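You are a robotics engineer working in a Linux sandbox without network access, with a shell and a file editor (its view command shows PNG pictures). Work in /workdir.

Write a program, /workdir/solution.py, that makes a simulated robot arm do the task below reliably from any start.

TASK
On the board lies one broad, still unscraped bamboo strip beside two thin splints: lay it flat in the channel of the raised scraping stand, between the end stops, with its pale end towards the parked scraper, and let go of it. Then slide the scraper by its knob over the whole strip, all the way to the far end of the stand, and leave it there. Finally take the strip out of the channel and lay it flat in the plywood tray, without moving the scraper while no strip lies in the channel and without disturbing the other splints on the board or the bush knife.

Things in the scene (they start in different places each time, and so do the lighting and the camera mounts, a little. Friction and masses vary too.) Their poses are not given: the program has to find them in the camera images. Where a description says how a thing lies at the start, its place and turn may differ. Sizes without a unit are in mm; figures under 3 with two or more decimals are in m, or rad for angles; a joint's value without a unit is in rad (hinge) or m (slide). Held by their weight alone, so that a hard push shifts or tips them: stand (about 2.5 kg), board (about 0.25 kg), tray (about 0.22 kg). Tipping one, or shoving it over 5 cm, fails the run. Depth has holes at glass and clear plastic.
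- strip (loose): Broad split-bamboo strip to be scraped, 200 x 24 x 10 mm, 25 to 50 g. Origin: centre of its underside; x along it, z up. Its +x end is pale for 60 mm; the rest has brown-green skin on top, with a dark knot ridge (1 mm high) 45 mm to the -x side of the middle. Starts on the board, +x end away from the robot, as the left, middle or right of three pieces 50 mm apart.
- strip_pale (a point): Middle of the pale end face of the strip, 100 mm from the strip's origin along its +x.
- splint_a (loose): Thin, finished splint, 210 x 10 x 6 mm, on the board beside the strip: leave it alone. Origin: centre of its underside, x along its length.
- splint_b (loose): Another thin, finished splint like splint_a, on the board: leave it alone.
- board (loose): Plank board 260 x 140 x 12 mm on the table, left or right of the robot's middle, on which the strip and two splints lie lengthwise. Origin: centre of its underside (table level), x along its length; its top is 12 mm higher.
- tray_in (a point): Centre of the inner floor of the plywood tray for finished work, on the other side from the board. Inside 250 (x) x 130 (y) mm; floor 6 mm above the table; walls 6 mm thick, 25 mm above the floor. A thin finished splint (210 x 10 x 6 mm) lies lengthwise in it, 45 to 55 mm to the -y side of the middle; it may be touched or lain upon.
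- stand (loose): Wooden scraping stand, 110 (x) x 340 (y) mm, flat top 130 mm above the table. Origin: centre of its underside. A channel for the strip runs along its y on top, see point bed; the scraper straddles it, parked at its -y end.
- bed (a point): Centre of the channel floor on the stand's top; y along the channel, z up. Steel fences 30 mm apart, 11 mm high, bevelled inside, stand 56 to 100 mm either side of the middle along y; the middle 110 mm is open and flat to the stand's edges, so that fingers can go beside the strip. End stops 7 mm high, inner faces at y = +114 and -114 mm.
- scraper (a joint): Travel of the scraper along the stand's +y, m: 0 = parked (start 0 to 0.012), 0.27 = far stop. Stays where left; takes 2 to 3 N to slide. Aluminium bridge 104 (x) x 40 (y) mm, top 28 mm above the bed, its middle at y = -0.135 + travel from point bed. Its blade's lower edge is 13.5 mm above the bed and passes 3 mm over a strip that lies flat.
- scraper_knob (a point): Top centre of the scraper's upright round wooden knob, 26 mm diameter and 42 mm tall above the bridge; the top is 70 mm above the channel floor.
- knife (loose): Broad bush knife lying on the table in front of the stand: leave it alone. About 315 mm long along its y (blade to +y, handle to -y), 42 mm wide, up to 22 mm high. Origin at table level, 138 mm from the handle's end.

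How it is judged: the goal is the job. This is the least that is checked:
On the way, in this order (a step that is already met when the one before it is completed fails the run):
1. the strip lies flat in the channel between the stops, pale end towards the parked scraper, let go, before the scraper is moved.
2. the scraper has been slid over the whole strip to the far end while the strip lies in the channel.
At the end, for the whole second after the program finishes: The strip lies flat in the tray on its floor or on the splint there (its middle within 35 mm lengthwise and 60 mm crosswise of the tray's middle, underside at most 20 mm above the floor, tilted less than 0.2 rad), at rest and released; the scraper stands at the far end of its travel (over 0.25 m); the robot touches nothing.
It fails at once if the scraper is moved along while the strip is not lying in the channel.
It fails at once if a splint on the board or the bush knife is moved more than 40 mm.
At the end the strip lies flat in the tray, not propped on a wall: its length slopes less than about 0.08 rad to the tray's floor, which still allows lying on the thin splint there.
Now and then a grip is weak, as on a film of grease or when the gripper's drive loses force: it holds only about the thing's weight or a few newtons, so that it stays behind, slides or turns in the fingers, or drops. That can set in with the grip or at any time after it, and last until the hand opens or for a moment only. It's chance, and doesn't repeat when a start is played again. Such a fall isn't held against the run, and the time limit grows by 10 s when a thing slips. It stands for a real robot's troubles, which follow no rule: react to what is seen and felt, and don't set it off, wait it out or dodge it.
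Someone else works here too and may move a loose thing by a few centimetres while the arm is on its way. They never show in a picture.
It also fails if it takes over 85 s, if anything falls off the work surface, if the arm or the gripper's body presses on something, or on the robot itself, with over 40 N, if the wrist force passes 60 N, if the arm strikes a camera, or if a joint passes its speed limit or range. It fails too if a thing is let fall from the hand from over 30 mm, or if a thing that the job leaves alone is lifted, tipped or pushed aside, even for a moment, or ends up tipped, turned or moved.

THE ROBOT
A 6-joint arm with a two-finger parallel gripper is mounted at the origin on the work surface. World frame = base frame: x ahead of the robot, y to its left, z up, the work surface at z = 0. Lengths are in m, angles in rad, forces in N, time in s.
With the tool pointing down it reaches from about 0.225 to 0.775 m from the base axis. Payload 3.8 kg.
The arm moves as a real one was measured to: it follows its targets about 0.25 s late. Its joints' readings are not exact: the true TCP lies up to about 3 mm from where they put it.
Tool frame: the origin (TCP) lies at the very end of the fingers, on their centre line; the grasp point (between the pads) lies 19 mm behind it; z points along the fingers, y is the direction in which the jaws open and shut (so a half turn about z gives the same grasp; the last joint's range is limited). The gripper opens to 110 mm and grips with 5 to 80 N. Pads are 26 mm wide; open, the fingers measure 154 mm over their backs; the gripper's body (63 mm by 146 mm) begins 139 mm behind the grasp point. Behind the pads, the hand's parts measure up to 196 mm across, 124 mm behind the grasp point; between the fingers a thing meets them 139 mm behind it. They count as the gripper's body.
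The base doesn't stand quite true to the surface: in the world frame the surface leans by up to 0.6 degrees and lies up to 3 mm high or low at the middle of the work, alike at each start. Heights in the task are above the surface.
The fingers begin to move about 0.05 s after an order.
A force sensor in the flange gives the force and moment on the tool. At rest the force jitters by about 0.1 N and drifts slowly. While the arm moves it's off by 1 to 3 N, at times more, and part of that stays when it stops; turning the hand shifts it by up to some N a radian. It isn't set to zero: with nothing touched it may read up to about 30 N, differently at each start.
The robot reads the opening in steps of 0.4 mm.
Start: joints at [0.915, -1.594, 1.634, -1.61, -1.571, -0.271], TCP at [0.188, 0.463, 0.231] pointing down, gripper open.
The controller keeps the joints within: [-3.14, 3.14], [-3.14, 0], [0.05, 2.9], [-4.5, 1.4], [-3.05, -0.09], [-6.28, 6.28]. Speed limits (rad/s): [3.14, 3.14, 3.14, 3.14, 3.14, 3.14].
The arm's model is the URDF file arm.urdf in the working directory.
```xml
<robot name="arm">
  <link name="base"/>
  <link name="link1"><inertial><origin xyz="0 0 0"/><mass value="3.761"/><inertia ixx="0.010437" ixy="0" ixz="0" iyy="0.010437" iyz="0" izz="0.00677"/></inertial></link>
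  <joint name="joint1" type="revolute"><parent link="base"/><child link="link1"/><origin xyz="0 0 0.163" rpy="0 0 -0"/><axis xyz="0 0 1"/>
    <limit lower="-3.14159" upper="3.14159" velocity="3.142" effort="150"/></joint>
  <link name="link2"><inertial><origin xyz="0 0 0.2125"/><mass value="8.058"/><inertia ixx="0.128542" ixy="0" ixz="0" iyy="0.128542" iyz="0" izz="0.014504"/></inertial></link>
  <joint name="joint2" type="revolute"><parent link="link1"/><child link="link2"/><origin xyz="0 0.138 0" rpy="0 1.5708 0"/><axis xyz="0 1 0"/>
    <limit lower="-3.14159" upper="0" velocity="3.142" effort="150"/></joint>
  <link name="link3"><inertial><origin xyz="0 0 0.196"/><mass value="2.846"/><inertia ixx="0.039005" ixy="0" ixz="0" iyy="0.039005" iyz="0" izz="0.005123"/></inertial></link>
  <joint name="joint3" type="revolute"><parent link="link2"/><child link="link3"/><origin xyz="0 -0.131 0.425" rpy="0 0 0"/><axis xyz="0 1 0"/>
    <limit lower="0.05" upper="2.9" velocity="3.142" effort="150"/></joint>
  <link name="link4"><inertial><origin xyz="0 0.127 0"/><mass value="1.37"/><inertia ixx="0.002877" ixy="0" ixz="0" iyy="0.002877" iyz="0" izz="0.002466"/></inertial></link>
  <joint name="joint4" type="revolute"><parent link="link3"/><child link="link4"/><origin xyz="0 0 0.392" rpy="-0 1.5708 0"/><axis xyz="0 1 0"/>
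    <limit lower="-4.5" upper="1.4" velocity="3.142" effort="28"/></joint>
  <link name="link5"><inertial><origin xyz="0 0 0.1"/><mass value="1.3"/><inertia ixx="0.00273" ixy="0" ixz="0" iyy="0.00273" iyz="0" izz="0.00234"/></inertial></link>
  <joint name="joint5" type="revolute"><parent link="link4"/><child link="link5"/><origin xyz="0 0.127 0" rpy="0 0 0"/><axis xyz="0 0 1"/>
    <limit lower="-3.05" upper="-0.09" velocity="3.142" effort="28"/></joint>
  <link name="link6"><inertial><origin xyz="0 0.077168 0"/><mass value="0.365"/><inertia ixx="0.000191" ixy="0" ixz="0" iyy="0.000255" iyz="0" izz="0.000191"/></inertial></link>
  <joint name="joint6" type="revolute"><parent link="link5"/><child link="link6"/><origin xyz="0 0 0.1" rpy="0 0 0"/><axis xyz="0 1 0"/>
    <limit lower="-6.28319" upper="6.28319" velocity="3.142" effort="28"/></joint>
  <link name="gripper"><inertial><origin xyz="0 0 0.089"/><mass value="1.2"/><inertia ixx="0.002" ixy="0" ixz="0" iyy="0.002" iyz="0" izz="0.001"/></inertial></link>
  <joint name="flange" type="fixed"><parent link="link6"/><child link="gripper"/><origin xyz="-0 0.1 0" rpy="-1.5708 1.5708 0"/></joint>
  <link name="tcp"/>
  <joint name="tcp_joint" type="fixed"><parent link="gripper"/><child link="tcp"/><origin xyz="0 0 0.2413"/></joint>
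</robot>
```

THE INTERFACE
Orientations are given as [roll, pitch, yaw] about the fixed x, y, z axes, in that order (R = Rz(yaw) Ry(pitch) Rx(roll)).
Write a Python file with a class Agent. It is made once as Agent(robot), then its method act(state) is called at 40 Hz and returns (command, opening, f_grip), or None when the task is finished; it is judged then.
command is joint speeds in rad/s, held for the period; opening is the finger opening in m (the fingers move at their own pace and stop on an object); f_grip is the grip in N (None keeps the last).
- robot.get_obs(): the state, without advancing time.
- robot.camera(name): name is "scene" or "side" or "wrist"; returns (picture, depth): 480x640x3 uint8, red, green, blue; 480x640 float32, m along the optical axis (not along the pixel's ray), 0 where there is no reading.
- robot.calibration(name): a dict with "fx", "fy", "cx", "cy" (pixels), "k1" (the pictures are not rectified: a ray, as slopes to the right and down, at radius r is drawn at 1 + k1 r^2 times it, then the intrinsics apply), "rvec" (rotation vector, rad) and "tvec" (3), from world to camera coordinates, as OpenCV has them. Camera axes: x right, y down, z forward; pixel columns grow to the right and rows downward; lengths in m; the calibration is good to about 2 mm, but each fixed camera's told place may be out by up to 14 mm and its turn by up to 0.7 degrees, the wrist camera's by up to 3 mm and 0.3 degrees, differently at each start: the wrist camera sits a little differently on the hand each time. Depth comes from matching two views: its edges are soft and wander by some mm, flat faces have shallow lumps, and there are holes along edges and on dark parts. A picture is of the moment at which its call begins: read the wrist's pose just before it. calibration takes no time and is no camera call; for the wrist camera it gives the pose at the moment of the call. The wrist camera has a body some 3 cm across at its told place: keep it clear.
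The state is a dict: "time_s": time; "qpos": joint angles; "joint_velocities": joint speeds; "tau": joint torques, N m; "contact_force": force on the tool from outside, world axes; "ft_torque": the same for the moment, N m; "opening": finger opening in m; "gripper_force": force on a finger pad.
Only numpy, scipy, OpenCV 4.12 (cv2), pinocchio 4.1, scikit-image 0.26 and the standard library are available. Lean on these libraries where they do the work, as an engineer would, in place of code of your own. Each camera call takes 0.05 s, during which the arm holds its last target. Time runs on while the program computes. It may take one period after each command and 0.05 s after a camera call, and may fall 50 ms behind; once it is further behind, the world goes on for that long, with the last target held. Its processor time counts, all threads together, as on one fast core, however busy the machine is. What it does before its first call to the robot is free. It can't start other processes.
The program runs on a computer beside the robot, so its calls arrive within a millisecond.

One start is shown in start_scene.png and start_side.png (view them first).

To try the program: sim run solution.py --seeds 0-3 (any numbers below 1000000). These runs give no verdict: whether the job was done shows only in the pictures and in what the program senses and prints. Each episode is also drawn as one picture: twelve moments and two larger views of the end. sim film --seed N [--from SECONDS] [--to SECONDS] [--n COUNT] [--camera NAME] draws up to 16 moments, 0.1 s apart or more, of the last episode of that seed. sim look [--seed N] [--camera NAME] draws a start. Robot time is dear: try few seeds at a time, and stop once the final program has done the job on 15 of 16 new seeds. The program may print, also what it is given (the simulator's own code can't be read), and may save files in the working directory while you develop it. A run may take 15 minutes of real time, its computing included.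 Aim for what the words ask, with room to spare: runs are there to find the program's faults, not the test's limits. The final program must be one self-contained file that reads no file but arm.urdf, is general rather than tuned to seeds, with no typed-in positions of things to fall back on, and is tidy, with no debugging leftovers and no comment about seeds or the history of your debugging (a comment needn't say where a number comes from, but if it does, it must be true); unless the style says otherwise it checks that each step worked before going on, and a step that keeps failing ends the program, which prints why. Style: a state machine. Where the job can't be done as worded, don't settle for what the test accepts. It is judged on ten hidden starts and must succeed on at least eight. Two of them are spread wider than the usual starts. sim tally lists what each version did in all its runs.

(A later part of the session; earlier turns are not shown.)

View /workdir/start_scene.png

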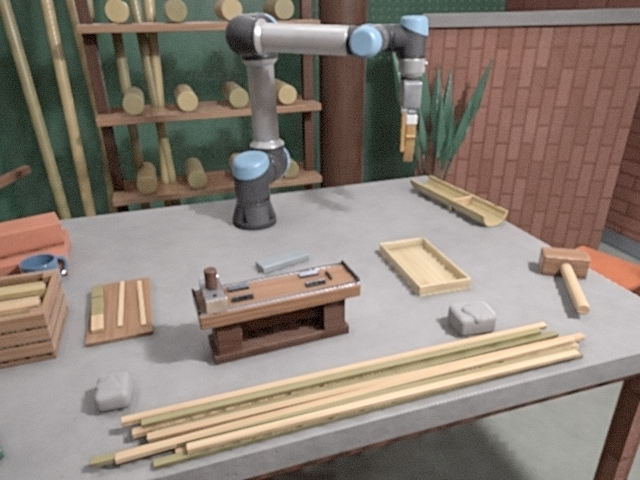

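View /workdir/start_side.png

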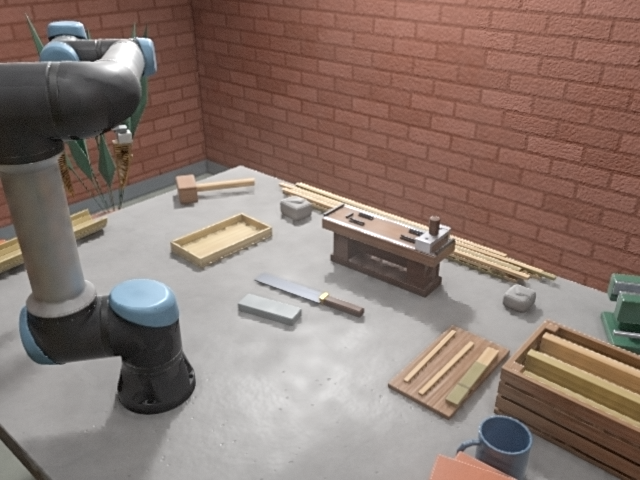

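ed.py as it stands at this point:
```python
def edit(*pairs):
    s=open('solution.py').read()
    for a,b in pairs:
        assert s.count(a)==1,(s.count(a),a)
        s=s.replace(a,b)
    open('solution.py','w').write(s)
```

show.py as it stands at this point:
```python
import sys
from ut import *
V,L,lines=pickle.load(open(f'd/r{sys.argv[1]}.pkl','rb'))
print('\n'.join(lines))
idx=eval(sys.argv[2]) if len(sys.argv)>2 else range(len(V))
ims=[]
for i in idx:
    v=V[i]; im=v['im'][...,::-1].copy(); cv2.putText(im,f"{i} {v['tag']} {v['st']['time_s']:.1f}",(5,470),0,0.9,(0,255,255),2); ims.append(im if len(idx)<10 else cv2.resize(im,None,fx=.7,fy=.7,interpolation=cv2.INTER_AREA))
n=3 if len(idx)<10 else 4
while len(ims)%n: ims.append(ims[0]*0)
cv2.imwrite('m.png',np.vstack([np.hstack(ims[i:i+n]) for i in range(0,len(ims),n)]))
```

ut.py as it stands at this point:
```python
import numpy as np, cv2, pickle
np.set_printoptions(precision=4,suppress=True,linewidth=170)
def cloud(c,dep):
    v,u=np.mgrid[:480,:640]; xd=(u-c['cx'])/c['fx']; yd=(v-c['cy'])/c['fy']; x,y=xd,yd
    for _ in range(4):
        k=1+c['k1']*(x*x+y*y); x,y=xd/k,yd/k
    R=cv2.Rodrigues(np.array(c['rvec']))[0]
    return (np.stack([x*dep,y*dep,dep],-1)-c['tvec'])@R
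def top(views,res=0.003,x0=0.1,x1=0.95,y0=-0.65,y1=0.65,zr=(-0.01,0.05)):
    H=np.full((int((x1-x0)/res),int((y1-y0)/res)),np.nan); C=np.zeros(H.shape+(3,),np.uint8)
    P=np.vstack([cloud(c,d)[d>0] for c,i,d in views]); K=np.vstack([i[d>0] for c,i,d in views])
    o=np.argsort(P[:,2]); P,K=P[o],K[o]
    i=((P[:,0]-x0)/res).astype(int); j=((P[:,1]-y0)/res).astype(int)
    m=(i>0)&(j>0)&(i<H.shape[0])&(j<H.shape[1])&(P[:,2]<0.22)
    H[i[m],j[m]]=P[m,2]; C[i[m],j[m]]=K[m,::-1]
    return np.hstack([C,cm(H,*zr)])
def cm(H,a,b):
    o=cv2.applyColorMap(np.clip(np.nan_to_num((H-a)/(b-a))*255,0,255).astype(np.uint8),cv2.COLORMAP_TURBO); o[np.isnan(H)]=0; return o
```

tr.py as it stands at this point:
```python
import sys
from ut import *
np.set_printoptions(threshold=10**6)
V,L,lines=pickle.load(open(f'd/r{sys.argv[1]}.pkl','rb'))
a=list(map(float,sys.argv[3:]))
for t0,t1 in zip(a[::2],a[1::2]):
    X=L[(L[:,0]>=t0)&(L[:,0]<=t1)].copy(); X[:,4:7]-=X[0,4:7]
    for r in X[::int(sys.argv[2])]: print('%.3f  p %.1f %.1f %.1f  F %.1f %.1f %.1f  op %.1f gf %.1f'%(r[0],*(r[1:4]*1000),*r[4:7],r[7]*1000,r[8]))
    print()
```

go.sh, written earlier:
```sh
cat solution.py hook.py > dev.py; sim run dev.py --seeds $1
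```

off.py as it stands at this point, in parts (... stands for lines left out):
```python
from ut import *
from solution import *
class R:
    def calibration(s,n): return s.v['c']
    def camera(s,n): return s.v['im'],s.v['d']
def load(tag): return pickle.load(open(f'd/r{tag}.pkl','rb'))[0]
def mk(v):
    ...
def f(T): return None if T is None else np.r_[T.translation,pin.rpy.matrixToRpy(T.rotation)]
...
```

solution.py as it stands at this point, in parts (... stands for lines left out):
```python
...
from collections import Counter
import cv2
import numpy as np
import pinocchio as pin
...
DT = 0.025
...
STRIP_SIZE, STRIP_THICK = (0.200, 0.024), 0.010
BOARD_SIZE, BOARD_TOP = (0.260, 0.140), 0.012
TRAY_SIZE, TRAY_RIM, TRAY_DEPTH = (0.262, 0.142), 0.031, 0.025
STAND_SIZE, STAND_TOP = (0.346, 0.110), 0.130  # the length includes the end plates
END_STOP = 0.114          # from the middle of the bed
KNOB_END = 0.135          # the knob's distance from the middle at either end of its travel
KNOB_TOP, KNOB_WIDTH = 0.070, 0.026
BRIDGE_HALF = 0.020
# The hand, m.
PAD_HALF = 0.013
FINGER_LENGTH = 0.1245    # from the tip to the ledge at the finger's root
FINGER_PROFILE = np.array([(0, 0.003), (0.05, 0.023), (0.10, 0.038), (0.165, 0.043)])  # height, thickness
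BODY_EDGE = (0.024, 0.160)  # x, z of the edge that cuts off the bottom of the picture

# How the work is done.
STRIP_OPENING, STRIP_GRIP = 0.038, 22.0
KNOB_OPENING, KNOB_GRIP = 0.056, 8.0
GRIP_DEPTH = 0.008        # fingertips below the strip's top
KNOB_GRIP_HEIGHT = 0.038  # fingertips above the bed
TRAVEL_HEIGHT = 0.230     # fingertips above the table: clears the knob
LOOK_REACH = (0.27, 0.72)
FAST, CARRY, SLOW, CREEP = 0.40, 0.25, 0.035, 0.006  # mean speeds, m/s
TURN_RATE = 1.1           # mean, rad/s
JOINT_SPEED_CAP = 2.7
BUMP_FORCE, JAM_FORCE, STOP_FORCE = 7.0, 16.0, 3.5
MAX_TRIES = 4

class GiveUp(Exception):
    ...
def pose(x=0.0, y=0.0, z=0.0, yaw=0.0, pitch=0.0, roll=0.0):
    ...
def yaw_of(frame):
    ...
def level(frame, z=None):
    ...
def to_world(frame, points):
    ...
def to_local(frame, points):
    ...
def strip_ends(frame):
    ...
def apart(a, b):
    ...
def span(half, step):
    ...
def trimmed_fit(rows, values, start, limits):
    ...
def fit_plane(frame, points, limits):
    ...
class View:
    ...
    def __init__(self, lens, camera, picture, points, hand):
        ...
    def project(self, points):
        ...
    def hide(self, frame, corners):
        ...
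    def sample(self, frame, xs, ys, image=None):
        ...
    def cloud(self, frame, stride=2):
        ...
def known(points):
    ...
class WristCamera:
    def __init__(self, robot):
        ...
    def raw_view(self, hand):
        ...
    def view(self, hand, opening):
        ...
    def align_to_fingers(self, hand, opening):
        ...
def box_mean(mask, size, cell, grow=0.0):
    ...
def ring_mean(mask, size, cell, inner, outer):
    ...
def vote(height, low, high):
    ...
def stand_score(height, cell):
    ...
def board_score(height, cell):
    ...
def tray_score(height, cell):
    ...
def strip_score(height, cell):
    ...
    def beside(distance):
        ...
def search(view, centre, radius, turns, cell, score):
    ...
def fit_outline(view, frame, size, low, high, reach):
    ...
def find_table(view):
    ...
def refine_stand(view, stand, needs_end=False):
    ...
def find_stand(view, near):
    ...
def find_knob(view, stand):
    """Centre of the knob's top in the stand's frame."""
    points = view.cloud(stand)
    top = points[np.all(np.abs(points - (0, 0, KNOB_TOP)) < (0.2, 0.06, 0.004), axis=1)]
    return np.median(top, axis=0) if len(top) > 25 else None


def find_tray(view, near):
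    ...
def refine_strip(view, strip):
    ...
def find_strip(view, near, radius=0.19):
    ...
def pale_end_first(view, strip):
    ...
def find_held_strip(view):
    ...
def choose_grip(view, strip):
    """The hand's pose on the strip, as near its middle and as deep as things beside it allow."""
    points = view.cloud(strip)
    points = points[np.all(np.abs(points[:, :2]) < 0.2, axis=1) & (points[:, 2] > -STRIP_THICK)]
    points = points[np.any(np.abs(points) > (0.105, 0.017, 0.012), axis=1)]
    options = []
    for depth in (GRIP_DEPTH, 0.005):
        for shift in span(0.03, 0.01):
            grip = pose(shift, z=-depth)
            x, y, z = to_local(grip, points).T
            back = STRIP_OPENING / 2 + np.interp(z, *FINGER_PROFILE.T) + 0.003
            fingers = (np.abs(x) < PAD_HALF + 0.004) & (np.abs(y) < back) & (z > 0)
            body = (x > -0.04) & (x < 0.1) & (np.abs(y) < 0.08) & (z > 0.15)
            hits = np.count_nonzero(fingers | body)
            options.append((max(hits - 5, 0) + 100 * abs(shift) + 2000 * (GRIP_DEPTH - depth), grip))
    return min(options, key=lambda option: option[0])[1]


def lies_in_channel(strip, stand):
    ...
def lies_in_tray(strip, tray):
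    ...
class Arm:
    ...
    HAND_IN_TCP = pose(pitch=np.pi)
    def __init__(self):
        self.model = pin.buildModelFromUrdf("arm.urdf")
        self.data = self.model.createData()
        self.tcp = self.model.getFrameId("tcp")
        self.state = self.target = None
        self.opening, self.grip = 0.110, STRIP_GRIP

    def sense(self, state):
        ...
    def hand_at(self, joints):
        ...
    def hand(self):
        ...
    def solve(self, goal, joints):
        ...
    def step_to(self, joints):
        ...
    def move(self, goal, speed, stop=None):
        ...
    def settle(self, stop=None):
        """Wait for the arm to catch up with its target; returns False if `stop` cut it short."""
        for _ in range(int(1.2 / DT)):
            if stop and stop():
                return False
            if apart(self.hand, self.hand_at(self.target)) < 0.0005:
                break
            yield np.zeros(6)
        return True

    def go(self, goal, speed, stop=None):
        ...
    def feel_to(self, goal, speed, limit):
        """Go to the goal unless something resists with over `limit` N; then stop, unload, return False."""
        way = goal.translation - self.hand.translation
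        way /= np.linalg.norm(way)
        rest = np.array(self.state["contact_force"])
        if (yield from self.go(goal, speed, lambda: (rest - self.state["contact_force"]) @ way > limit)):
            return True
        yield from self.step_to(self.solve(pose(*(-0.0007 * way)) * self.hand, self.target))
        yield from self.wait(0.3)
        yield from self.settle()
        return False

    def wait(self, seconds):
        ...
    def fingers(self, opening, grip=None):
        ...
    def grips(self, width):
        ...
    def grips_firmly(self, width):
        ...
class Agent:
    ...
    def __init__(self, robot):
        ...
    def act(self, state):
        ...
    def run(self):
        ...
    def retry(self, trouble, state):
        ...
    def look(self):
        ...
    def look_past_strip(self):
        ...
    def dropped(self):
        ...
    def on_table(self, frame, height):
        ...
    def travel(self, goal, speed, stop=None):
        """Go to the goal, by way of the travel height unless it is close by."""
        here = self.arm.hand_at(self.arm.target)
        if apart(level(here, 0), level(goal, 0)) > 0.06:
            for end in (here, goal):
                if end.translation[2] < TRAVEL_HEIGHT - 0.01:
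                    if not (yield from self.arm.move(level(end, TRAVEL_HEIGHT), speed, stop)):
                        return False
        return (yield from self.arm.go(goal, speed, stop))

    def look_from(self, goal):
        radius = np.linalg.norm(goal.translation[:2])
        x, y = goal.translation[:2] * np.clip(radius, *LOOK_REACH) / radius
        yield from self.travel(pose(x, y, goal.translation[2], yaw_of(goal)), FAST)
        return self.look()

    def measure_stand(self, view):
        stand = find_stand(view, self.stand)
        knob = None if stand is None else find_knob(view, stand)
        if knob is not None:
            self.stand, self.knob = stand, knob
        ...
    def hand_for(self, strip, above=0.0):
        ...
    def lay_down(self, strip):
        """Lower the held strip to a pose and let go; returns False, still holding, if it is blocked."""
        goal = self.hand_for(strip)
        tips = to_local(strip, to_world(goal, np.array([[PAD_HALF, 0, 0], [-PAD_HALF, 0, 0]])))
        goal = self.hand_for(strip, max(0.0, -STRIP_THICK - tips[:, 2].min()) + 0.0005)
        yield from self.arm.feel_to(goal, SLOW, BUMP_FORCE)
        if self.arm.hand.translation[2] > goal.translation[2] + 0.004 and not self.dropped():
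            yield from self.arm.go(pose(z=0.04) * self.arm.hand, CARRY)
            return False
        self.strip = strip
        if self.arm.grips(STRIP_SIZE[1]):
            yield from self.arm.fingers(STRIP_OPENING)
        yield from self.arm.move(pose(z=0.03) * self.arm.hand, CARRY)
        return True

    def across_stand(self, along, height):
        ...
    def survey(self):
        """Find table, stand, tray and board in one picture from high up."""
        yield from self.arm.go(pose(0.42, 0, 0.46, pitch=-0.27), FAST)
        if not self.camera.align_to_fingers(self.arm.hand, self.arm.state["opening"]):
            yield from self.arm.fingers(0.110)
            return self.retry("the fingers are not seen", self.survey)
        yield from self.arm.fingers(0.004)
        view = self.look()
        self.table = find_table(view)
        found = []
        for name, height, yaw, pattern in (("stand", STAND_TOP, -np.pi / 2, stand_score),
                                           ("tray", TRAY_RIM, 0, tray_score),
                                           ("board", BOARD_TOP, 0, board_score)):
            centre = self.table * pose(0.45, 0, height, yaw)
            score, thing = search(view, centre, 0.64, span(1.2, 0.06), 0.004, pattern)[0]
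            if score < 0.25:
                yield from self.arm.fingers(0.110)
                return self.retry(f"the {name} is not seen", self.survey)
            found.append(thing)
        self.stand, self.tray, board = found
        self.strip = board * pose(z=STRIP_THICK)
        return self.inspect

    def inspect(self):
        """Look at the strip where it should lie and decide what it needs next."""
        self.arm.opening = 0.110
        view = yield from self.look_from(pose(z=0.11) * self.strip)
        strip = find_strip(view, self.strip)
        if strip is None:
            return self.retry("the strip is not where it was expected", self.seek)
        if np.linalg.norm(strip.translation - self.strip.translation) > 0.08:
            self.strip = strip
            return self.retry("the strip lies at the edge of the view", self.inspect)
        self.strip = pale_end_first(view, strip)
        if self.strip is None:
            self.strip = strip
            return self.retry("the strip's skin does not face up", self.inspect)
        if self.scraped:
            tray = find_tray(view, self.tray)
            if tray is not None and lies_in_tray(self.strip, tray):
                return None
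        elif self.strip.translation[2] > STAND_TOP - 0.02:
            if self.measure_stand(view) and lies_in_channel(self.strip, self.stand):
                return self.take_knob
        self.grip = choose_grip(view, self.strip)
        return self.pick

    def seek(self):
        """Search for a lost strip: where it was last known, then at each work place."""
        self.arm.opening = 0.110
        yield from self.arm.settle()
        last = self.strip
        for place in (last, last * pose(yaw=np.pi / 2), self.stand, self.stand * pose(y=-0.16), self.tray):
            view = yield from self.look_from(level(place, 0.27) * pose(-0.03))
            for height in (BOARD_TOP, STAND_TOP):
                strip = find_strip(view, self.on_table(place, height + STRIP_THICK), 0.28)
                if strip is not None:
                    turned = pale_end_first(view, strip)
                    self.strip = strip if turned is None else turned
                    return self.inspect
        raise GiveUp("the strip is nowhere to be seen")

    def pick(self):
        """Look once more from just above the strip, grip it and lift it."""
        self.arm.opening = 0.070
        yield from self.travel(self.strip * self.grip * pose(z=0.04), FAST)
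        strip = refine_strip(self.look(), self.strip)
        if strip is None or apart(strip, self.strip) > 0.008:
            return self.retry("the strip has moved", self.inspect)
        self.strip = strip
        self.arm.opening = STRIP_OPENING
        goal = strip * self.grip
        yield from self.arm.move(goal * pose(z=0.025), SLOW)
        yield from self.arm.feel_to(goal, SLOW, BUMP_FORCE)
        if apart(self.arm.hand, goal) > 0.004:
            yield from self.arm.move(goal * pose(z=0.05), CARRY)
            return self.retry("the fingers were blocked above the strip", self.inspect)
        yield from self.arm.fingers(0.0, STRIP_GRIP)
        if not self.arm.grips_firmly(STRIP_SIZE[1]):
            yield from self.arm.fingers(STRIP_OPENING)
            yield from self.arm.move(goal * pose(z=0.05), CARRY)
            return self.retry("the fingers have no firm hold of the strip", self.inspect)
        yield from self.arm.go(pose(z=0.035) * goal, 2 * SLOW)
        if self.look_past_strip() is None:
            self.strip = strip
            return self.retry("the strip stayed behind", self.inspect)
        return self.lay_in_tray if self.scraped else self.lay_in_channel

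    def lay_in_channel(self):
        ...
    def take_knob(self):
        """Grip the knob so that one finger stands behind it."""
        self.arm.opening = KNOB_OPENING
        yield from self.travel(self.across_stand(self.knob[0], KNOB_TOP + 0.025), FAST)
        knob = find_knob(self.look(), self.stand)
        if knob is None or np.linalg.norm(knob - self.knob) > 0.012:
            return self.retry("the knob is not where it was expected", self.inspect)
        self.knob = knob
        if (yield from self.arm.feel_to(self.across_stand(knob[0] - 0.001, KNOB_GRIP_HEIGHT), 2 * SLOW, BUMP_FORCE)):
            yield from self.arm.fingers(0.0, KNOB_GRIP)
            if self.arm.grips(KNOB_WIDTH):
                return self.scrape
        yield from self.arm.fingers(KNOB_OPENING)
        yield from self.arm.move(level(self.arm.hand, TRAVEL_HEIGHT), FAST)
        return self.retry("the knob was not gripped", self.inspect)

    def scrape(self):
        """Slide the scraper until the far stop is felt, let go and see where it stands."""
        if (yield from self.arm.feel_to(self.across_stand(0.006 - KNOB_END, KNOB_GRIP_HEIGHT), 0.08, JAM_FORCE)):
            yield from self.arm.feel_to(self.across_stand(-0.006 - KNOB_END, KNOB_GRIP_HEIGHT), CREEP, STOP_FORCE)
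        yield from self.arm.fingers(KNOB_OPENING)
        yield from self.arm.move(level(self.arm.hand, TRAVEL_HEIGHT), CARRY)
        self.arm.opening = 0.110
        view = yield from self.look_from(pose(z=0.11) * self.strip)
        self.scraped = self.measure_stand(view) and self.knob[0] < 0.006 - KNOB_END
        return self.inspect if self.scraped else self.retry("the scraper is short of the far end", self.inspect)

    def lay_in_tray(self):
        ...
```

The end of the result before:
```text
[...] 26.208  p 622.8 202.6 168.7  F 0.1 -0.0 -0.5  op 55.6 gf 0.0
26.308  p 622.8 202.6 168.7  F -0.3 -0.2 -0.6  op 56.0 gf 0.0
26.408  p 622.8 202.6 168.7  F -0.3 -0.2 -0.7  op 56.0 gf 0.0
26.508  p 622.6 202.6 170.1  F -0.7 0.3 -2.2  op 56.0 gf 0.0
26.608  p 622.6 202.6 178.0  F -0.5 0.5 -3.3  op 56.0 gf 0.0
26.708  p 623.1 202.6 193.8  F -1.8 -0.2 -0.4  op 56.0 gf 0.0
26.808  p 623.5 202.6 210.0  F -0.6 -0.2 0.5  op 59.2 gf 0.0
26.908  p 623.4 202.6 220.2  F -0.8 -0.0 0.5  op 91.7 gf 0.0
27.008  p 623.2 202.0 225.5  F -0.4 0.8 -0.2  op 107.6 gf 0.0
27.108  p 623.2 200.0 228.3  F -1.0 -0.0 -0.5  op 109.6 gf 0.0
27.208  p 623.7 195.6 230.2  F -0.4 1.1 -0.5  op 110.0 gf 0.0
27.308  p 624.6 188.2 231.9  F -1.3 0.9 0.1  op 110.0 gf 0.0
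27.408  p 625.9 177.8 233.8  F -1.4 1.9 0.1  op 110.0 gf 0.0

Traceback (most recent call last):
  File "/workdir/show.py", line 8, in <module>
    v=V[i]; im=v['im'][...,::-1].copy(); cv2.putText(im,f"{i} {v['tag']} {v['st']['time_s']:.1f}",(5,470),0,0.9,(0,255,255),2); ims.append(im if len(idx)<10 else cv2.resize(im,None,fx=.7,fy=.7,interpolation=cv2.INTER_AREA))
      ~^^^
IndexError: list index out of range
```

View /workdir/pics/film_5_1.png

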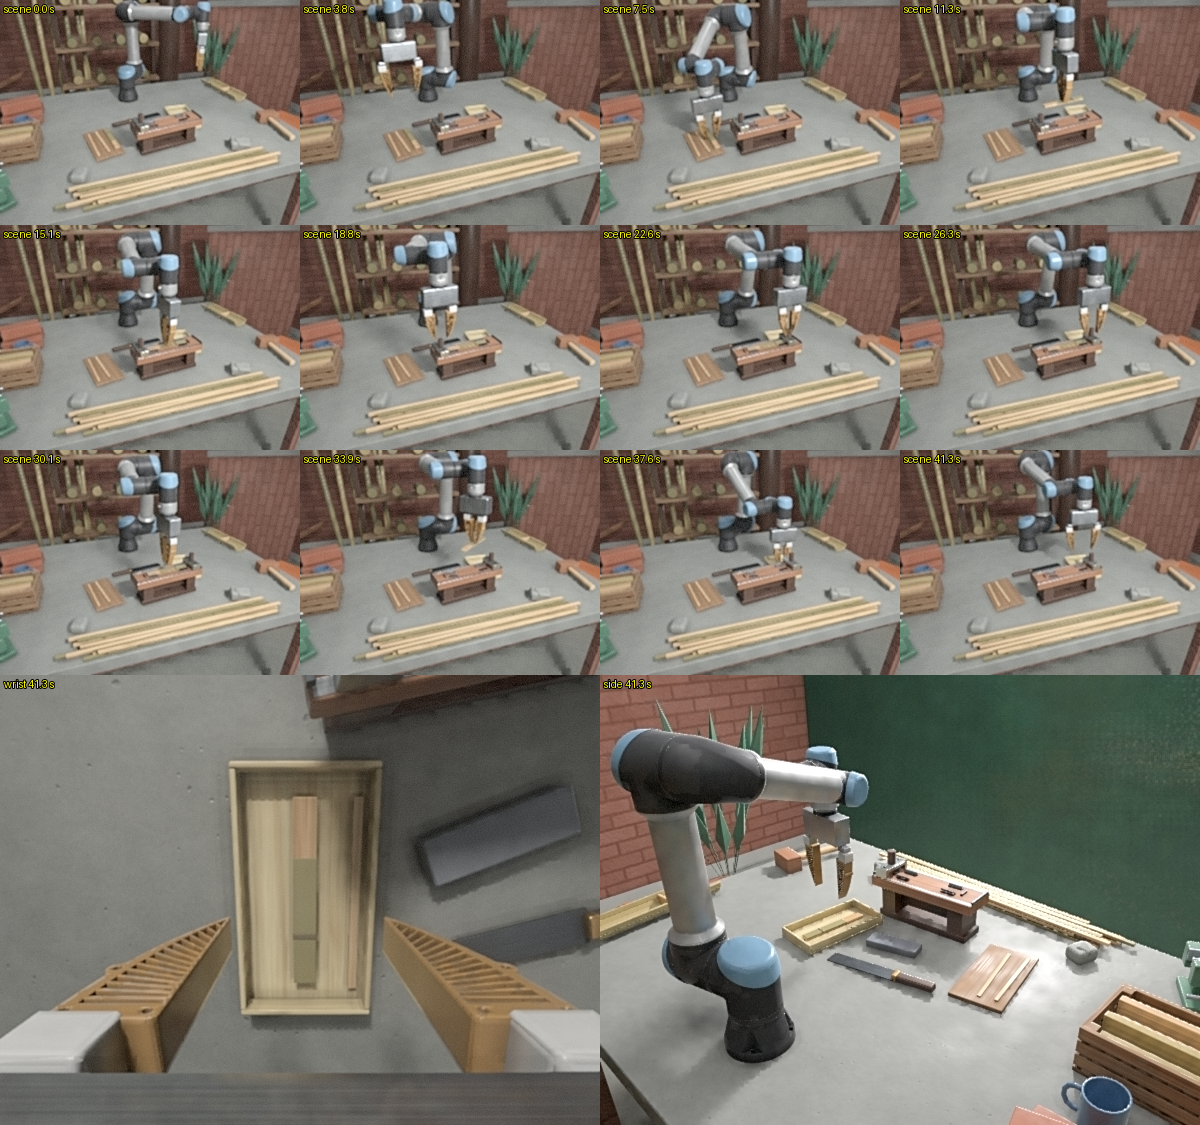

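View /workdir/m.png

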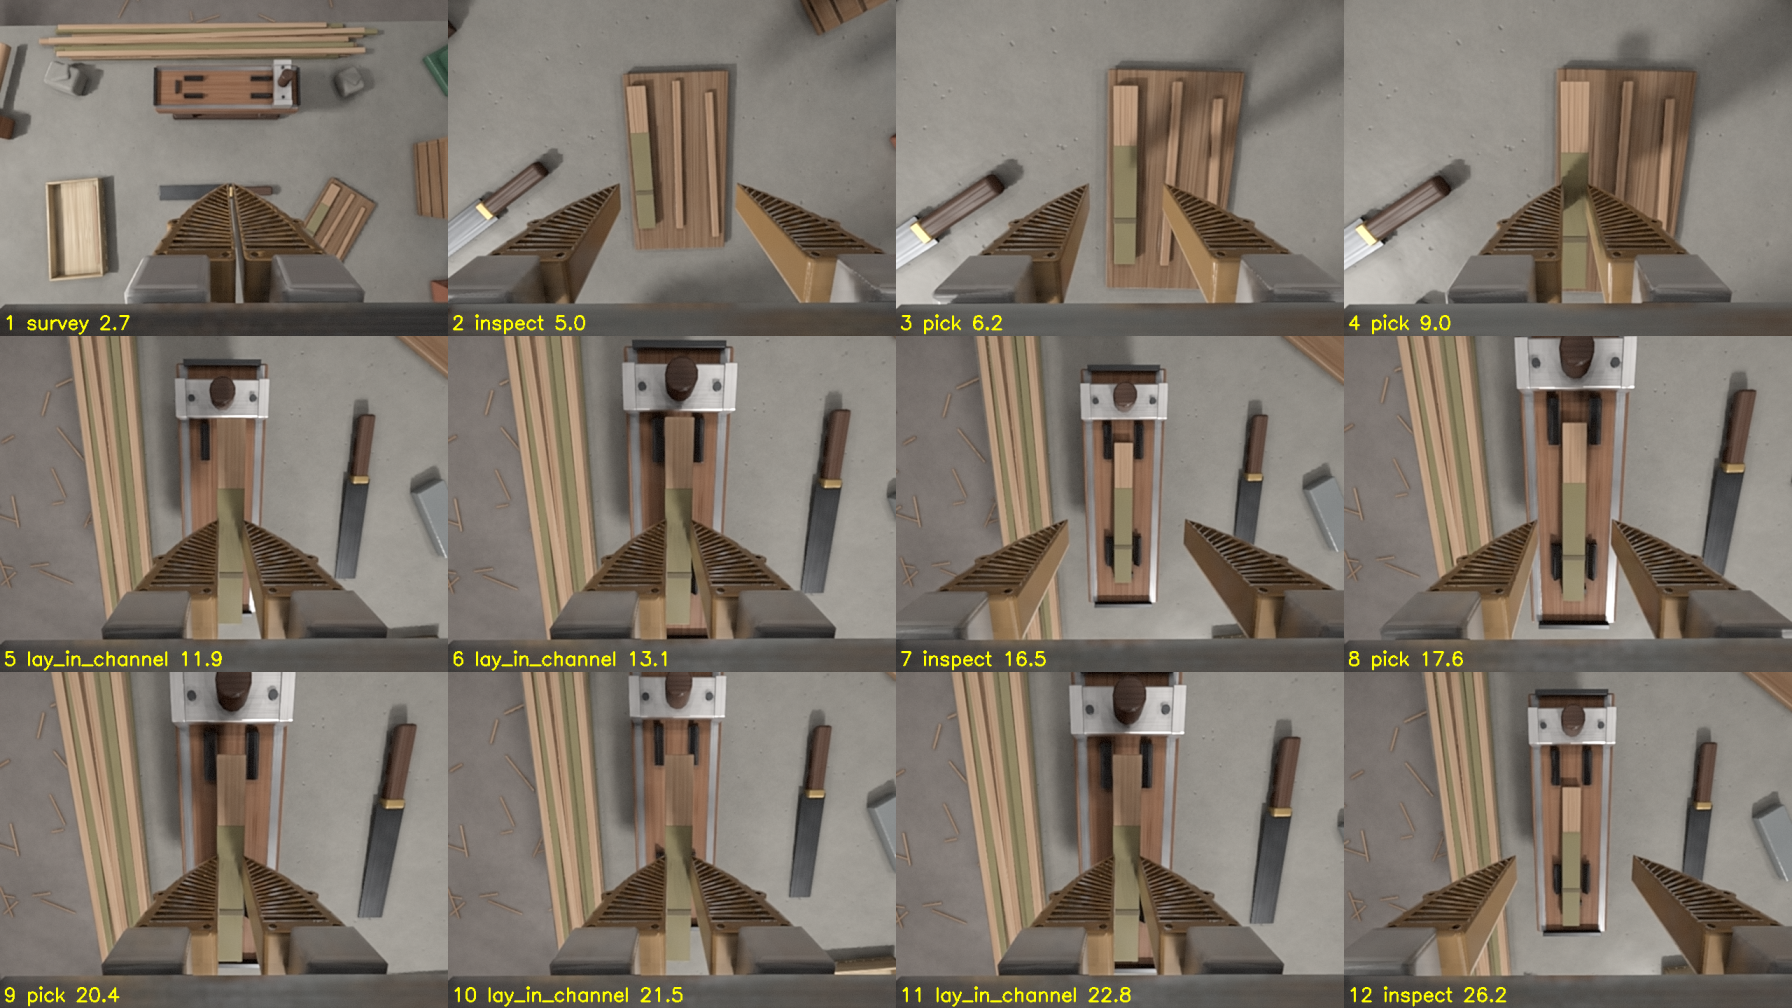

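```bash
cd /workdir; python3 - <<'E'
from ed import edit
edit(
("(0.2, 0.06, 0.004), axis=1)]\n    return np.median(top, axis=0) if len(top) > 25 else None",
 "(0.2, 0.06, 0.003), axis=1)]\n    return np.percentile(top, (4, 96), axis=0).mean(axis=0) if len(top) > 20 else None"),
("self.knob[0] < 0.006 - KNOB_END","self.knob[0] < 0.010 - KNOB_END"),
("self.solve(pose(*(-0.0007 * way)) * self.hand, self.target)","self.solve(self.hand, self.target)"),
("for _ in range(int(1.2 / DT)):","for _ in range(int(0.9 / DT)):"),
("""            body = (x > -0.04) & (x < 0.1) & (np.abs(y) < 0.08) & (z > 0.15)
            hits = np.count_nonzero(fingers | body)
""","""            body = (np.abs(x) < 0.04) & (np.abs(y) < 0.08) & (z > 0.15)
            camera = (np.abs(x - 0.075) < 0.03) & (np.abs(y) < 0.035) & (z > 0.19)
            hits = np.count_nonzero(fingers | body | camera)
"""),
('''        """Go to the goal, by way of the travel height unless it is close by."""
        here = self.arm.hand_at(self.arm.target)
        if apart(level(here, 0), level(goal, 0)) > 0.06:
''','''        """Go to the goal, by way of the travel height unless it is straight above or below."""
        here = self.arm.hand_at(self.arm.target)
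        if apart(level(here, 0), level(goal, 0)) > 0.015:
'''),
("""    def look_from(self, goal):
        radius = np.linalg.norm(goal.translation[:2])
        x, y = goal.translation[:2] * np.clip(radius, *LOOK_REACH) / radius
        yield from self.travel(pose(x, y, goal.translation[2], yaw_of(goal)), FAST)
        return self.look()
""","""    def look_down_on(self, place):
        \"\"\"Rise clear of everything, open the fingers wide and look from above the place.\"\"\"
        yield from self.arm.move(level(self.arm.hand_at(self.arm.target), LOOK_HEIGHT), FAST)
        self.arm.opening = WIDE_OPEN
        radius = np.linalg.norm(place.translation[:2])
        x, y = place.translation[:2] * np.clip(radius, *LOOK_REACH) / radius
        yield from self.arm.go(pose(x, y, LOOK_HEIGHT, yaw_of(place)), FAST)
        return self.look()
"""),
("LOOK_REACH = (0.27, 0.72)","LOOK_HEIGHT, LOOK_REACH = 0.250, (0.27, 0.74)"),
("STRIP_OPENING, STRIP_GRIP =","WIDE_OPEN = 0.110\nSTRIP_OPENING, STRIP_GRIP ="),
("self.opening, self.grip = 0.110,","self.opening, self.grip = WIDE_OPEN,"),
("""fingers(0.110)
            return self.retry("the fingers""","""fingers(WIDE_OPEN)
            return self.retry("the fingers"""),
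("fingers(0.110)","fingers(WIDE_OPEN)"),
("""        self.arm.opening = 0.110
        view = yield from self.look_from(pose(z=0.11) * self.strip)
        strip =""","""        view = yield from self.look_down_on(self.strip)
        strip ="""),
("""        self.arm.opening = 0.110
        yield from self.arm.settle()
""",""),
("self.look_from(level(place, 0.27) * pose(-0.03))","self.look_down_on(place * pose(-0.05))"),
("""        self.arm.opening = 0.070
""","""        self.arm.opening = STRIP_OPENING
"""),
("""        self.strip = strip
        self.arm.opening = STRIP_OPENING
""","""        self.strip = strip
"""),
("""        yield from self.arm.move(level(self.arm.hand, TRAVEL_HEIGHT), FAST)
""",""),
("""        yield from self.arm.move(level(self.arm.hand, TRAVEL_HEIGHT), CARRY)
        self.arm.opening = 0.110
        view = yield from self.look_from(pose(z=0.11) * self.strip)
""","""        view = yield from self.look_down_on(self.strip)
"""),
("""        yield from self.arm.move(pose(z=0.03) * self.arm.hand, CARRY)
""",""),
)
E
grep -n "0.110" solution.py; sh go.sh 2-7
```

```text
24:STAND_SIZE, STAND_TOP = (0.346, 0.110), 0.130  # the length includes the end plates
37:WIDE_OPEN = 0.110
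seed 2: ran (44.56 s, 0.08 s of it while the program computed)
  peaks (forces smoothed over 0.04 s; joint_speed as a share of its limit): {'wrist_N': 17.53, 'joint_speed': 0.66}; upsets: ['stand was moved 19 mm at 13.9 s']
  printed:
    tag 73283 off [ 0.     -0.0007 -0.002 ] stand [ 0.7027  0.0057  0.1291  0.0008 -0.0066 -1.6308] tray [ 0.514   0.3282  0.0278 -0.0067 -0.0004  0.    ] board [ 0.3877 -0.3552  0.0233 -0.0064 -0.002  -0.24  ]
      held [-0.0005  0.008   0.002 ]
    14.3 s: the stand has moved; going to 'lay_in_channel'.
      in stand [-0.0001 -0.0002  0.0102  0.0066  0.0037  0.0028] knob [ 0.1287 -0.0002  0.0695]
      in stand [-0.0007 -0.      0.0102 -0.0059  0.002   0.0036] knob [-0.1308  0.0017  0.0691]
      held [0.     0.0081 0.0022]
      in tray [ 0.0002 -0.0002 -0.0128  0.0039  0.0043 -0.0002]
    Done: the scraped strip lies in the tray.
seed 3: ran (41.45 s, 0.07 s of it while the program computed)
  peaks (forces smoothed over 0.04 s; joint_speed as a share of its limit): {'wrist_N': 7.77, 'joint_speed': 0.67}; upsets: ['stand was moved 25 mm at 11.0 s']
  printed:
    tag 80585 off [ 0.     -0.0003  0.0003] stand [ 0.6791 -0.0099  0.1328 -0.0009 -0.0028 -1.5108] tray [ 0.518  -0.2839  0.0347 -0.0029  0.0007  0.    ] board [ 0.496   0.2706  0.0241 -0.003  -0.0002 -0.3   ]
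      held [-0.001   0.0079  0.0024]
      in stand [0.0036 0.0006 0.0101 0.0014 0.0041 0.0003] knob [0.1349 0.0002 0.0692]
      in stand [ 0.0029  0.0008  0.01   -0.0033  0.0033  0.    ] knob [-0.1303  0.0015  0.0692]
      held [-0.001   0.0079  0.0019]
      in tray [ 0.0014  0.0007 -0.015   0.0116  0.0045 -0.0064]
    Done: the scraped strip lies in the tray.
seed 4: ran (41.98 s, 0.1 s of it while the program computed)
  peaks (forces smoothed over 0.04 s; joint_speed as a share of its limit): {'wrist_N': 8.01, 'joint_speed': 0.79}
  printed:
    tag 37398 off [ 0.     -0.0002 -0.0034] stand [ 0.6254  0.0502  0.1316 -0.0004 -0.0049 -1.6308] tray [ 0.586  -0.2398  0.0341 -0.0049  0.0007  0.    ] board [ 0.4368  0.2728  0.0227 -0.0046  0.0018  0.24  ]
      held [-0.0005  0.0079  0.0025]
      in stand [-0.0004  0.0002  0.0101  0.0143  0.0039 -0.0035] knob [0.1308 0.0004 0.0693]
      in stand [-0.0003  0.0002  0.0101  0.0026  0.0039 -0.0053] knob [-0.1279  0.0017  0.0692]
      held [0.     0.008  0.0022]
      in tray [ 0.0005  0.0004 -0.0155  0.0186  0.0012 -0.0024]
    Done: the scraped strip lies in the tray.
seed 5: ran (16.86 s, 0.08 s of it while the program computed)
  peaks (forces smoothed over 0.04 s; joint_speed as a share of its limit): {'wrist_N': 2.47, 'joint_speed': 0.63}
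  printed:
    tag 72998 off [ 0.     -0.001  -0.0025] stand [ 0.6659 -0.0794  0.1317  0.0009 -0.0047 -1.5708] tray [ 0.5545  0.3951  0.0303 -0.0048 -0.0006  0.06  ] board [ 0.4345 -0.3284  0.0246 -0.0046 -0.0015 -0.12  ]
      held [0.029  0.0079 0.0019]
    12.7 s: the stand is not seen; going to 'lay_in_channel'.
    13.7 s: the stand is not seen; going to 'lay_in_channel'.
    14.6 s: the stand is not seen; going to 'lay_in_channel'.
    Stopped in state 'lay_in_channel': the stand is not seen, 4 times.
seed 6: ran (41.37 s, 0.09 s of it while the program computed)
  peaks (forces smoothed over 0.04 s; joint_speed as a share of its limit): {'wrist_N': 6.38, 'joint_speed': 0.67}
  printed:
    tag 70948 off [ 0.     -0.001   0.0015] stand [ 0.5914 -0.0348  0.1344 -0.0015 -0.0038 -1.4508] tray [ 0.3631 -0.3491  0.0368 -0.0037  0.0018  0.18  ] board [ 0.4684  0.2937  0.0252 -0.0039  0.0013  0.06  ]
      held [-0.0015  0.0077  0.002 ]
      in stand [-0.0005  0.0004  0.0099  0.0003  0.0035  0.0052] knob [0.1274 0.0008 0.0689]
      in stand [-0.0007  0.0005  0.0099 -0.0117  0.004  -0.0039] knob [-0.1307  0.0002  0.0692]
      held [-0.001   0.0078  0.0019]
      in tray [ 0.0014  0.0008 -0.0159 -0.0024  0.0018  0.0049]
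    Done: the scraped strip lies in the tray.
seed 7: ran (43.47 s, 0.09 s of it while the program computed)
  peaks (forces smoothed over 0.04 s; joint_speed as a share of its limit): {'wrist_N': 8.15, 'joint_speed': 0.77}
  printed:
    tag 11324 off [ 0.      0.0006 -0.0002] stand [ 0.5507  0.0372  0.1327 -0.003  -0.0065 -1.4508] tray [ 0.4141 -0.3358  0.0365 -0.0068  0.0022  0.    ] board [ 0.4046  0.4354  0.0223 -0.0053  0.0048  0.42  ]
      held [-0.001   0.0079  0.0016]
      in stand [-0.0022 -0.0002  0.0099 -0.0008  0.0024  0.009 ] knob [0.1259 0.0006 0.0692]
      in stand [-0.0012 -0.0004  0.0099 -0.0053  0.0028  0.0058] knob [-0.1288  0.0002  0.0689]
      held [-0.0015  0.0079  0.0023]
      in tray [ 0.0017 -0.0004 -0.0161 -0.0012  0.0006 -0.0012]
    Done: the scraped strip lies in the tray.
seed 2 drawn, picture: /workdir/pics/film_11_2.png
seed 3 drawn, picture: /workdir/pics/film_11_3.png
seed 4 drawn, picture: /workdir/pics/film_11_4.png
seed 5 drawn, picture: /workdir/pics/film_11_5.png
seed 6 drawn, picture: /workdir/pics/film_11_6.png
seed 7 drawn, picture: /workdir/pics/film_11_7.png
6 run
```

```bash
cd /workdir; python3 show.py 73283 "range(1,9)" | cut -c1-30; python3 show.py 72998 "range(1,7)"; cat > pk.py <<'E'
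import sys
from ut import *
for tag in sys.argv[1:]:
    V,L,lines=pickle.load(open(f'd/r{tag}.pkl','rb'))
    d=np.linalg.norm(L[8:,4:7]-L[:-8,4:7],axis=1)
    from scipy.signal import find_peaks
    print(tag,[(round(float(L[i+8,0]),1),round(float(d[i]),1)) for i in find_peaks(d,height=5,distance=30)[0]])
E
python3 pk.py 73283 80585 37398; python3 tr.py 73283 6 13 14.4 22.5 29.5; python3 tr.py 80585 6 10.5 12;  python3 -c "
from off import *
V=load(72998)
for v in V[5:]:
    w=mk(v); sc,s=search(w,S(v['stand']),0.28,span(.35,.05),.004,stand_score)[0]; print(sc,f(s),f(refine_stand(w,s)),fit_outline(w,s,STAND_SIZE,-.008,.014,(.014,.014))[1],find_knob(w,s))
"
```

View /workdir/m.png

```text
2.6 end survey strip [ 0.3877 
5.2 end inspect strip [ 0.3857
9.8 end pick strip [ 0.3853 -0
14.3 end lay_in_channel strip 
18.4 end lay_in_channel strip 
19.6 end inspect strip [ 0.724
23.2 end take_knob strip [ 0.7
31.4 end scrape strip [ 0.724 
31.5 end inspect strip [ 0.723
35.4 end pick strip [ 0.724   
41.8 end lay_in_tray strip [ 0
43.2 end inspect strip [ 0.514
2.6 end survey strip [ 0.4345 -0.3284  0.0246 -0.0046 -0.0015 -0.12  ] held None knob None stand [ 0.6659 -0.0794  0.1317 -1.5708] op 0.0040 gf 0.0
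5.2 end inspect strip [ 0.4285 -0.2803  0.0243 -0.0015  0.0041 -0.0626] held None knob None stand [ 0.6659 -0.0794  0.1317 -1.5708] op 0.1100 gf 0.0
9.8 end pick strip [ 0.4287 -0.2795  0.0595 -0.0087  0.0022 -0.0623] held [0.029  0.0079 0.0019] knob None stand [ 0.6659 -0.0794  0.1317 -1.5708] op 0.0214 gf 22.0
12.7 end lay_in_channel strip [ 0.6657 -0.1096  0.238  -0.0001  0.     -1.5693] held [0.029  0.0078 0.0011] knob None stand [ 0.6659 -0.0794  0.1317 -1.5708] op 0.0214 gf 22.0
13.7 end lay_in_channel strip [ 0.6659 -0.139   0.2577 -0.      0.     -1.5708] held [0.029  0.0079 0.002 ] knob None stand [ 0.6659 -0.0794  0.1317 -1.5708] op 0.0214 gf 22.0
14.6 end lay_in_channel strip [ 0.6659 -0.169   0.2777 -0.      0.     -1.5708] held [0.029  0.0079 0.0025] knob None stand [ 0.6659 -0.0794  0.1317 -1.5708] op 0.0214 gf 22.0
73283 [(0.9, 5.7), (23.3, 8.6), (28.3, 6.2), (41.1, 20.0)]
80585 [(0.8, 5.4), (5.9, 5.5), (19.8, 7.9), (25.4, 6.1), (27.7, 5.2)]
37398 [(0.9, 5.3), (4.4, 5.8), (20.6, 8.2), (25.9, 5.6), (34.8, 5.9), (40.0, 5.9)]
13.008  p 702.1 4.9 229.9  F 0.0 0.0 0.0  op 21.4 gf 22.0
13.208  p 702.6 5.5 229.9  F -0.2 -0.4 0.1  op 21.4 gf 22.0
13.358  p 703.1 6.3 230.0  F -0.4 -0.8 0.1  op 21.4 gf 22.0
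13.508  p 705.6 9.5 229.7  F -0.0 0.3 1.1  op 21.4 gf 22.0
13.658  p 707.2 11.3 220.9  F 0.4 -0.1 2.2  op 21.4 gf 22.0
13.808  p 707.7 11.9 199.1  F -0.0 -0.2 0.4  op 21.4 gf 22.0
13.958  p 707.5 12.2 184.9  F 0.1 0.9 0.4  op 21.4 gf 22.0
14.108  p 707.5 12.3 179.9  F 0.9 0.2 0.6  op 21.4 gf 22.0
14.258  p 707.5 12.3 178.2  F 0.3 0.2 0.7  op 21.4 gf 22.0

22.508  p 712.4 -128.3 176.9  F 0.0 0.0 0.0  op 56.0 gf 0.0
22.658  p 712.3 -128.6 171.6  F 0.1 -0.2 0.2  op 56.0 gf 0.0
22.808  p 712.3 -128.7 169.8  F 0.1 0.0 0.4  op 56.0 gf 0.0
22.958  p 712.3 -128.7 169.2  F -0.4 0.1 0.3  op 52.8 gf 0.0
23.108  p 712.3 -128.8 169.1  F -0.3 -0.9 1.2  op 24.2 gf 8.0
23.258  p 712.3 -128.8 169.1  F -0.6 -0.3 1.3  op 24.2 gf 8.0
23.408  p 712.3 -128.8 169.1  F -0.2 -0.3 1.3  op 24.2 gf 8.0
23.558  p 712.3 -128.5 169.1  F -0.2 -2.6 1.3  op 24.2 gf 8.0
23.708  p 712.4 -126.9 169.1  F -0.5 -2.4 0.8  op 24.2 gf 8.0
23.858  p 712.8 -123.2 169.0  F 0.2 -3.0 1.1  op 24.2 gf 8.0
24.008  p 713.4 -116.9 169.0  F 0.1 -3.4 -0.2  op 24.2 gf 8.0
24.158  p 714.3 -107.6 169.0  F 0.5 -3.1 0.3  op 24.2 gf 8.0
24.308  p 715.5 -95.3 168.9  F 0.4 -3.9 -0.5  op 24.2 gf 8.0
24.458  p 717.0 -80.2 168.9  F 1.1 -3.9 0.6  op 24.2 gf 8.0
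24.608  p 718.7 -62.5 168.8  F 1.7 -3.7 -0.9  op 24.2 gf 8.0
24.758  p 720.6 -42.8 168.7  F 2.1 -3.4 -1.2  op 24.2 gf 8.0
24.908  p 722.6 -21.7 168.6  F 2.0 -2.5 -0.8  op 24.2 gf 8.0
25.058  p 724.7 0.1 168.6  F 2.4 -3.5 -1.3  op 24.2 gf 8.0
25.208  p 726.8 22.0 168.5  F 4.0 -3.4 -1.5  op 24.2 gf 8.0
25.358  p 728.8 43.1 168.4  F 3.2 -4.2 -1.8  op 24.2 gf 8.0
25.508  p 730.6 62.8 168.3  F 4.1 -3.8 -0.6  op 24.2 gf 8.0
25.658  p 732.2 80.6 168.3  F 5.1 -3.5 -0.4  op 24.2 gf 8.0
25.808  p 733.5 95.8 168.2  F 4.8 -3.0 -1.2  op 24.2 gf 8.0
25.958  p 734.6 108.2 168.2  F 5.1 -3.5 -0.8  op 24.2 gf 8.0
26.108  p 735.4 117.6 168.1  F 3.3 -3.6 -1.2  op 24.2 gf 8.0
26.258  p 735.9 124.1 168.0  F 3.5 -3.2 -1.6  op 24.2 gf 8.0
26.408  p 736.2 127.8 168.0  F 3.9 -2.9 -1.3  op 24.2 gf 8.0
26.558  p 736.4 129.6 168.0  F 4.1 -3.2 -1.6  op 24.2 gf 8.0
26.708  p 736.4 130.2 168.0  F 4.0 -3.2 -1.8  op 24.2 gf 8.0
26.858  p 736.5 130.4 168.0  F 3.7 -3.5 -1.3  op 24.2 gf 8.0
27.008  p 736.5 130.4 168.0  F 4.0 -3.2 -1.6  op 24.2 gf 8.0
27.158  p 736.5 130.5 168.0  F 4.1 -3.2 -1.5  op 24.2 gf 8.0
27.308  p 736.5 130.5 168.0  F 4.0 -3.3 -1.2  op 24.2 gf 8.0
27.458  p 736.5 130.5 168.0  F 3.9 -3.5 -1.5  op 24.2 gf 8.0
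27.608  p 736.5 130.5 168.0  F 4.0 -3.5 -1.4  op 24.2 gf 8.0
27.758  p 736.5 130.6 168.0  F 4.0 -3.2 -1.4  op 24.2 gf 8.0
27.908  p 736.5 130.9 168.0  F 3.9 -3.3 -0.7  op 24.2 gf 8.0
28.058  p 736.6 131.6 168.0  F 4.0 -3.4 -1.7  op 24.2 gf 8.0
28.208  p 736.7 132.6 168.0  F 3.5 -4.7 -1.2  op 24.2 gf 8.0
28.358  p 736.6 133.1 167.9  F 0.6 -8.3 -0.4  op 24.2 gf 8.0
28.508  p 736.6 132.8 167.9  F 0.6 -5.3 -0.5  op 24.2 gf 8.0
28.658  p 736.7 132.6 167.9  F 0.8 -3.3 -0.3  op 24.2 gf 8.0
28.808  p 736.6 132.9 168.0  F 0.6 -0.7 0.3  op 52.8 gf 0.0
28.958  p 736.6 132.9 168.0  F 0.1 -0.7 0.3  op 56.0 gf 0.0
29.108  p 736.6 132.8 168.0  F 0.3 -0.6 0.1  op 56.0 gf 0.0
29.258  p 736.4 132.8 171.7  F -0.0 -0.3 -1.1  op 56.0 gf 0.0
29.408  p 737.0 132.8 193.6  F 0.1 -0.3 -1.4  op 56.0 gf 0.0

10.500  p 510.6 269.6 226.0  F 0.0 0.0 0.0  op 22.6 gf 4.8
10.650  p 519.5 254.6 228.8  F -1.2 0.4 -3.0  op 22.6 gf 4.8
10.800  p 539.1 223.6 229.7  F -0.5 0.9 -1.3  op 22.6 gf 4.8
10.950  p 568.2 177.7 230.1  F 1.2 0.2 -1.6  op 22.6 gf 4.8
11.100  p 601.8 123.8 230.4  F 1.3 -0.8 -1.4  op 22.6 gf 4.8
11.250  p 633.4 71.3 230.5  F 0.1 -0.4 -1.0  op 22.6 gf 4.8
11.400  p 657.3 30.0 230.3  F 1.3 -1.6 -2.9  op 22.6 gf 4.8
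11.550  p 670.9 5.3 230.0  F 0.6 -2.2 -0.7  op 22.6 gf 4.8
11.700  p 676.5 -5.0 229.9  F 0.2 -1.7 -1.0  op 22.6 gf 4.8
11.850  p 678.3 -8.4 229.9  F 0.3 -1.3 -1.7  op 22.6 gf 4.8
12.000  p 678.9 -9.5 229.9  F 0.6 -0.8 -1.2  op 22.6 gf 4.8

0.37400367856025696 [ 0.6659 -0.0794  0.1317  0.0007 -0.0048 -1.5208] [ 0.667  -0.0794  0.1313  0.0009 -0.005  -1.5504] [0.898  0.491  0.2041 0.503 ] [ 0.09   -0.0069  0.0698]
0.31248944997787476 [ 0.6699 -0.0794  0.1317  0.0009 -0.0047 -1.5708] [ 0.6664 -0.0786  0.1313 -0.0003 -0.0039 -1.544 ] [0.5714 0.4371 0.     0.4251] [ 0.0367 -0.0057  0.0696]
0.25746768712997437 [ 0.6699 -0.0794  0.1317  0.0009 -0.0047 -1.5708] [ 0.6657 -0.0775  0.1313 -0.0021 -0.0047 -1.541 ] [0.551  0.3353 0.     0.2994] [ 0.0686 -0.0062  0.0704]
0.22454878687858582 [ 0.7259 -0.0754  0.1317  0.0009 -0.0047 -1.5708] None [0.4082 0.     0.     0.1497] None
```

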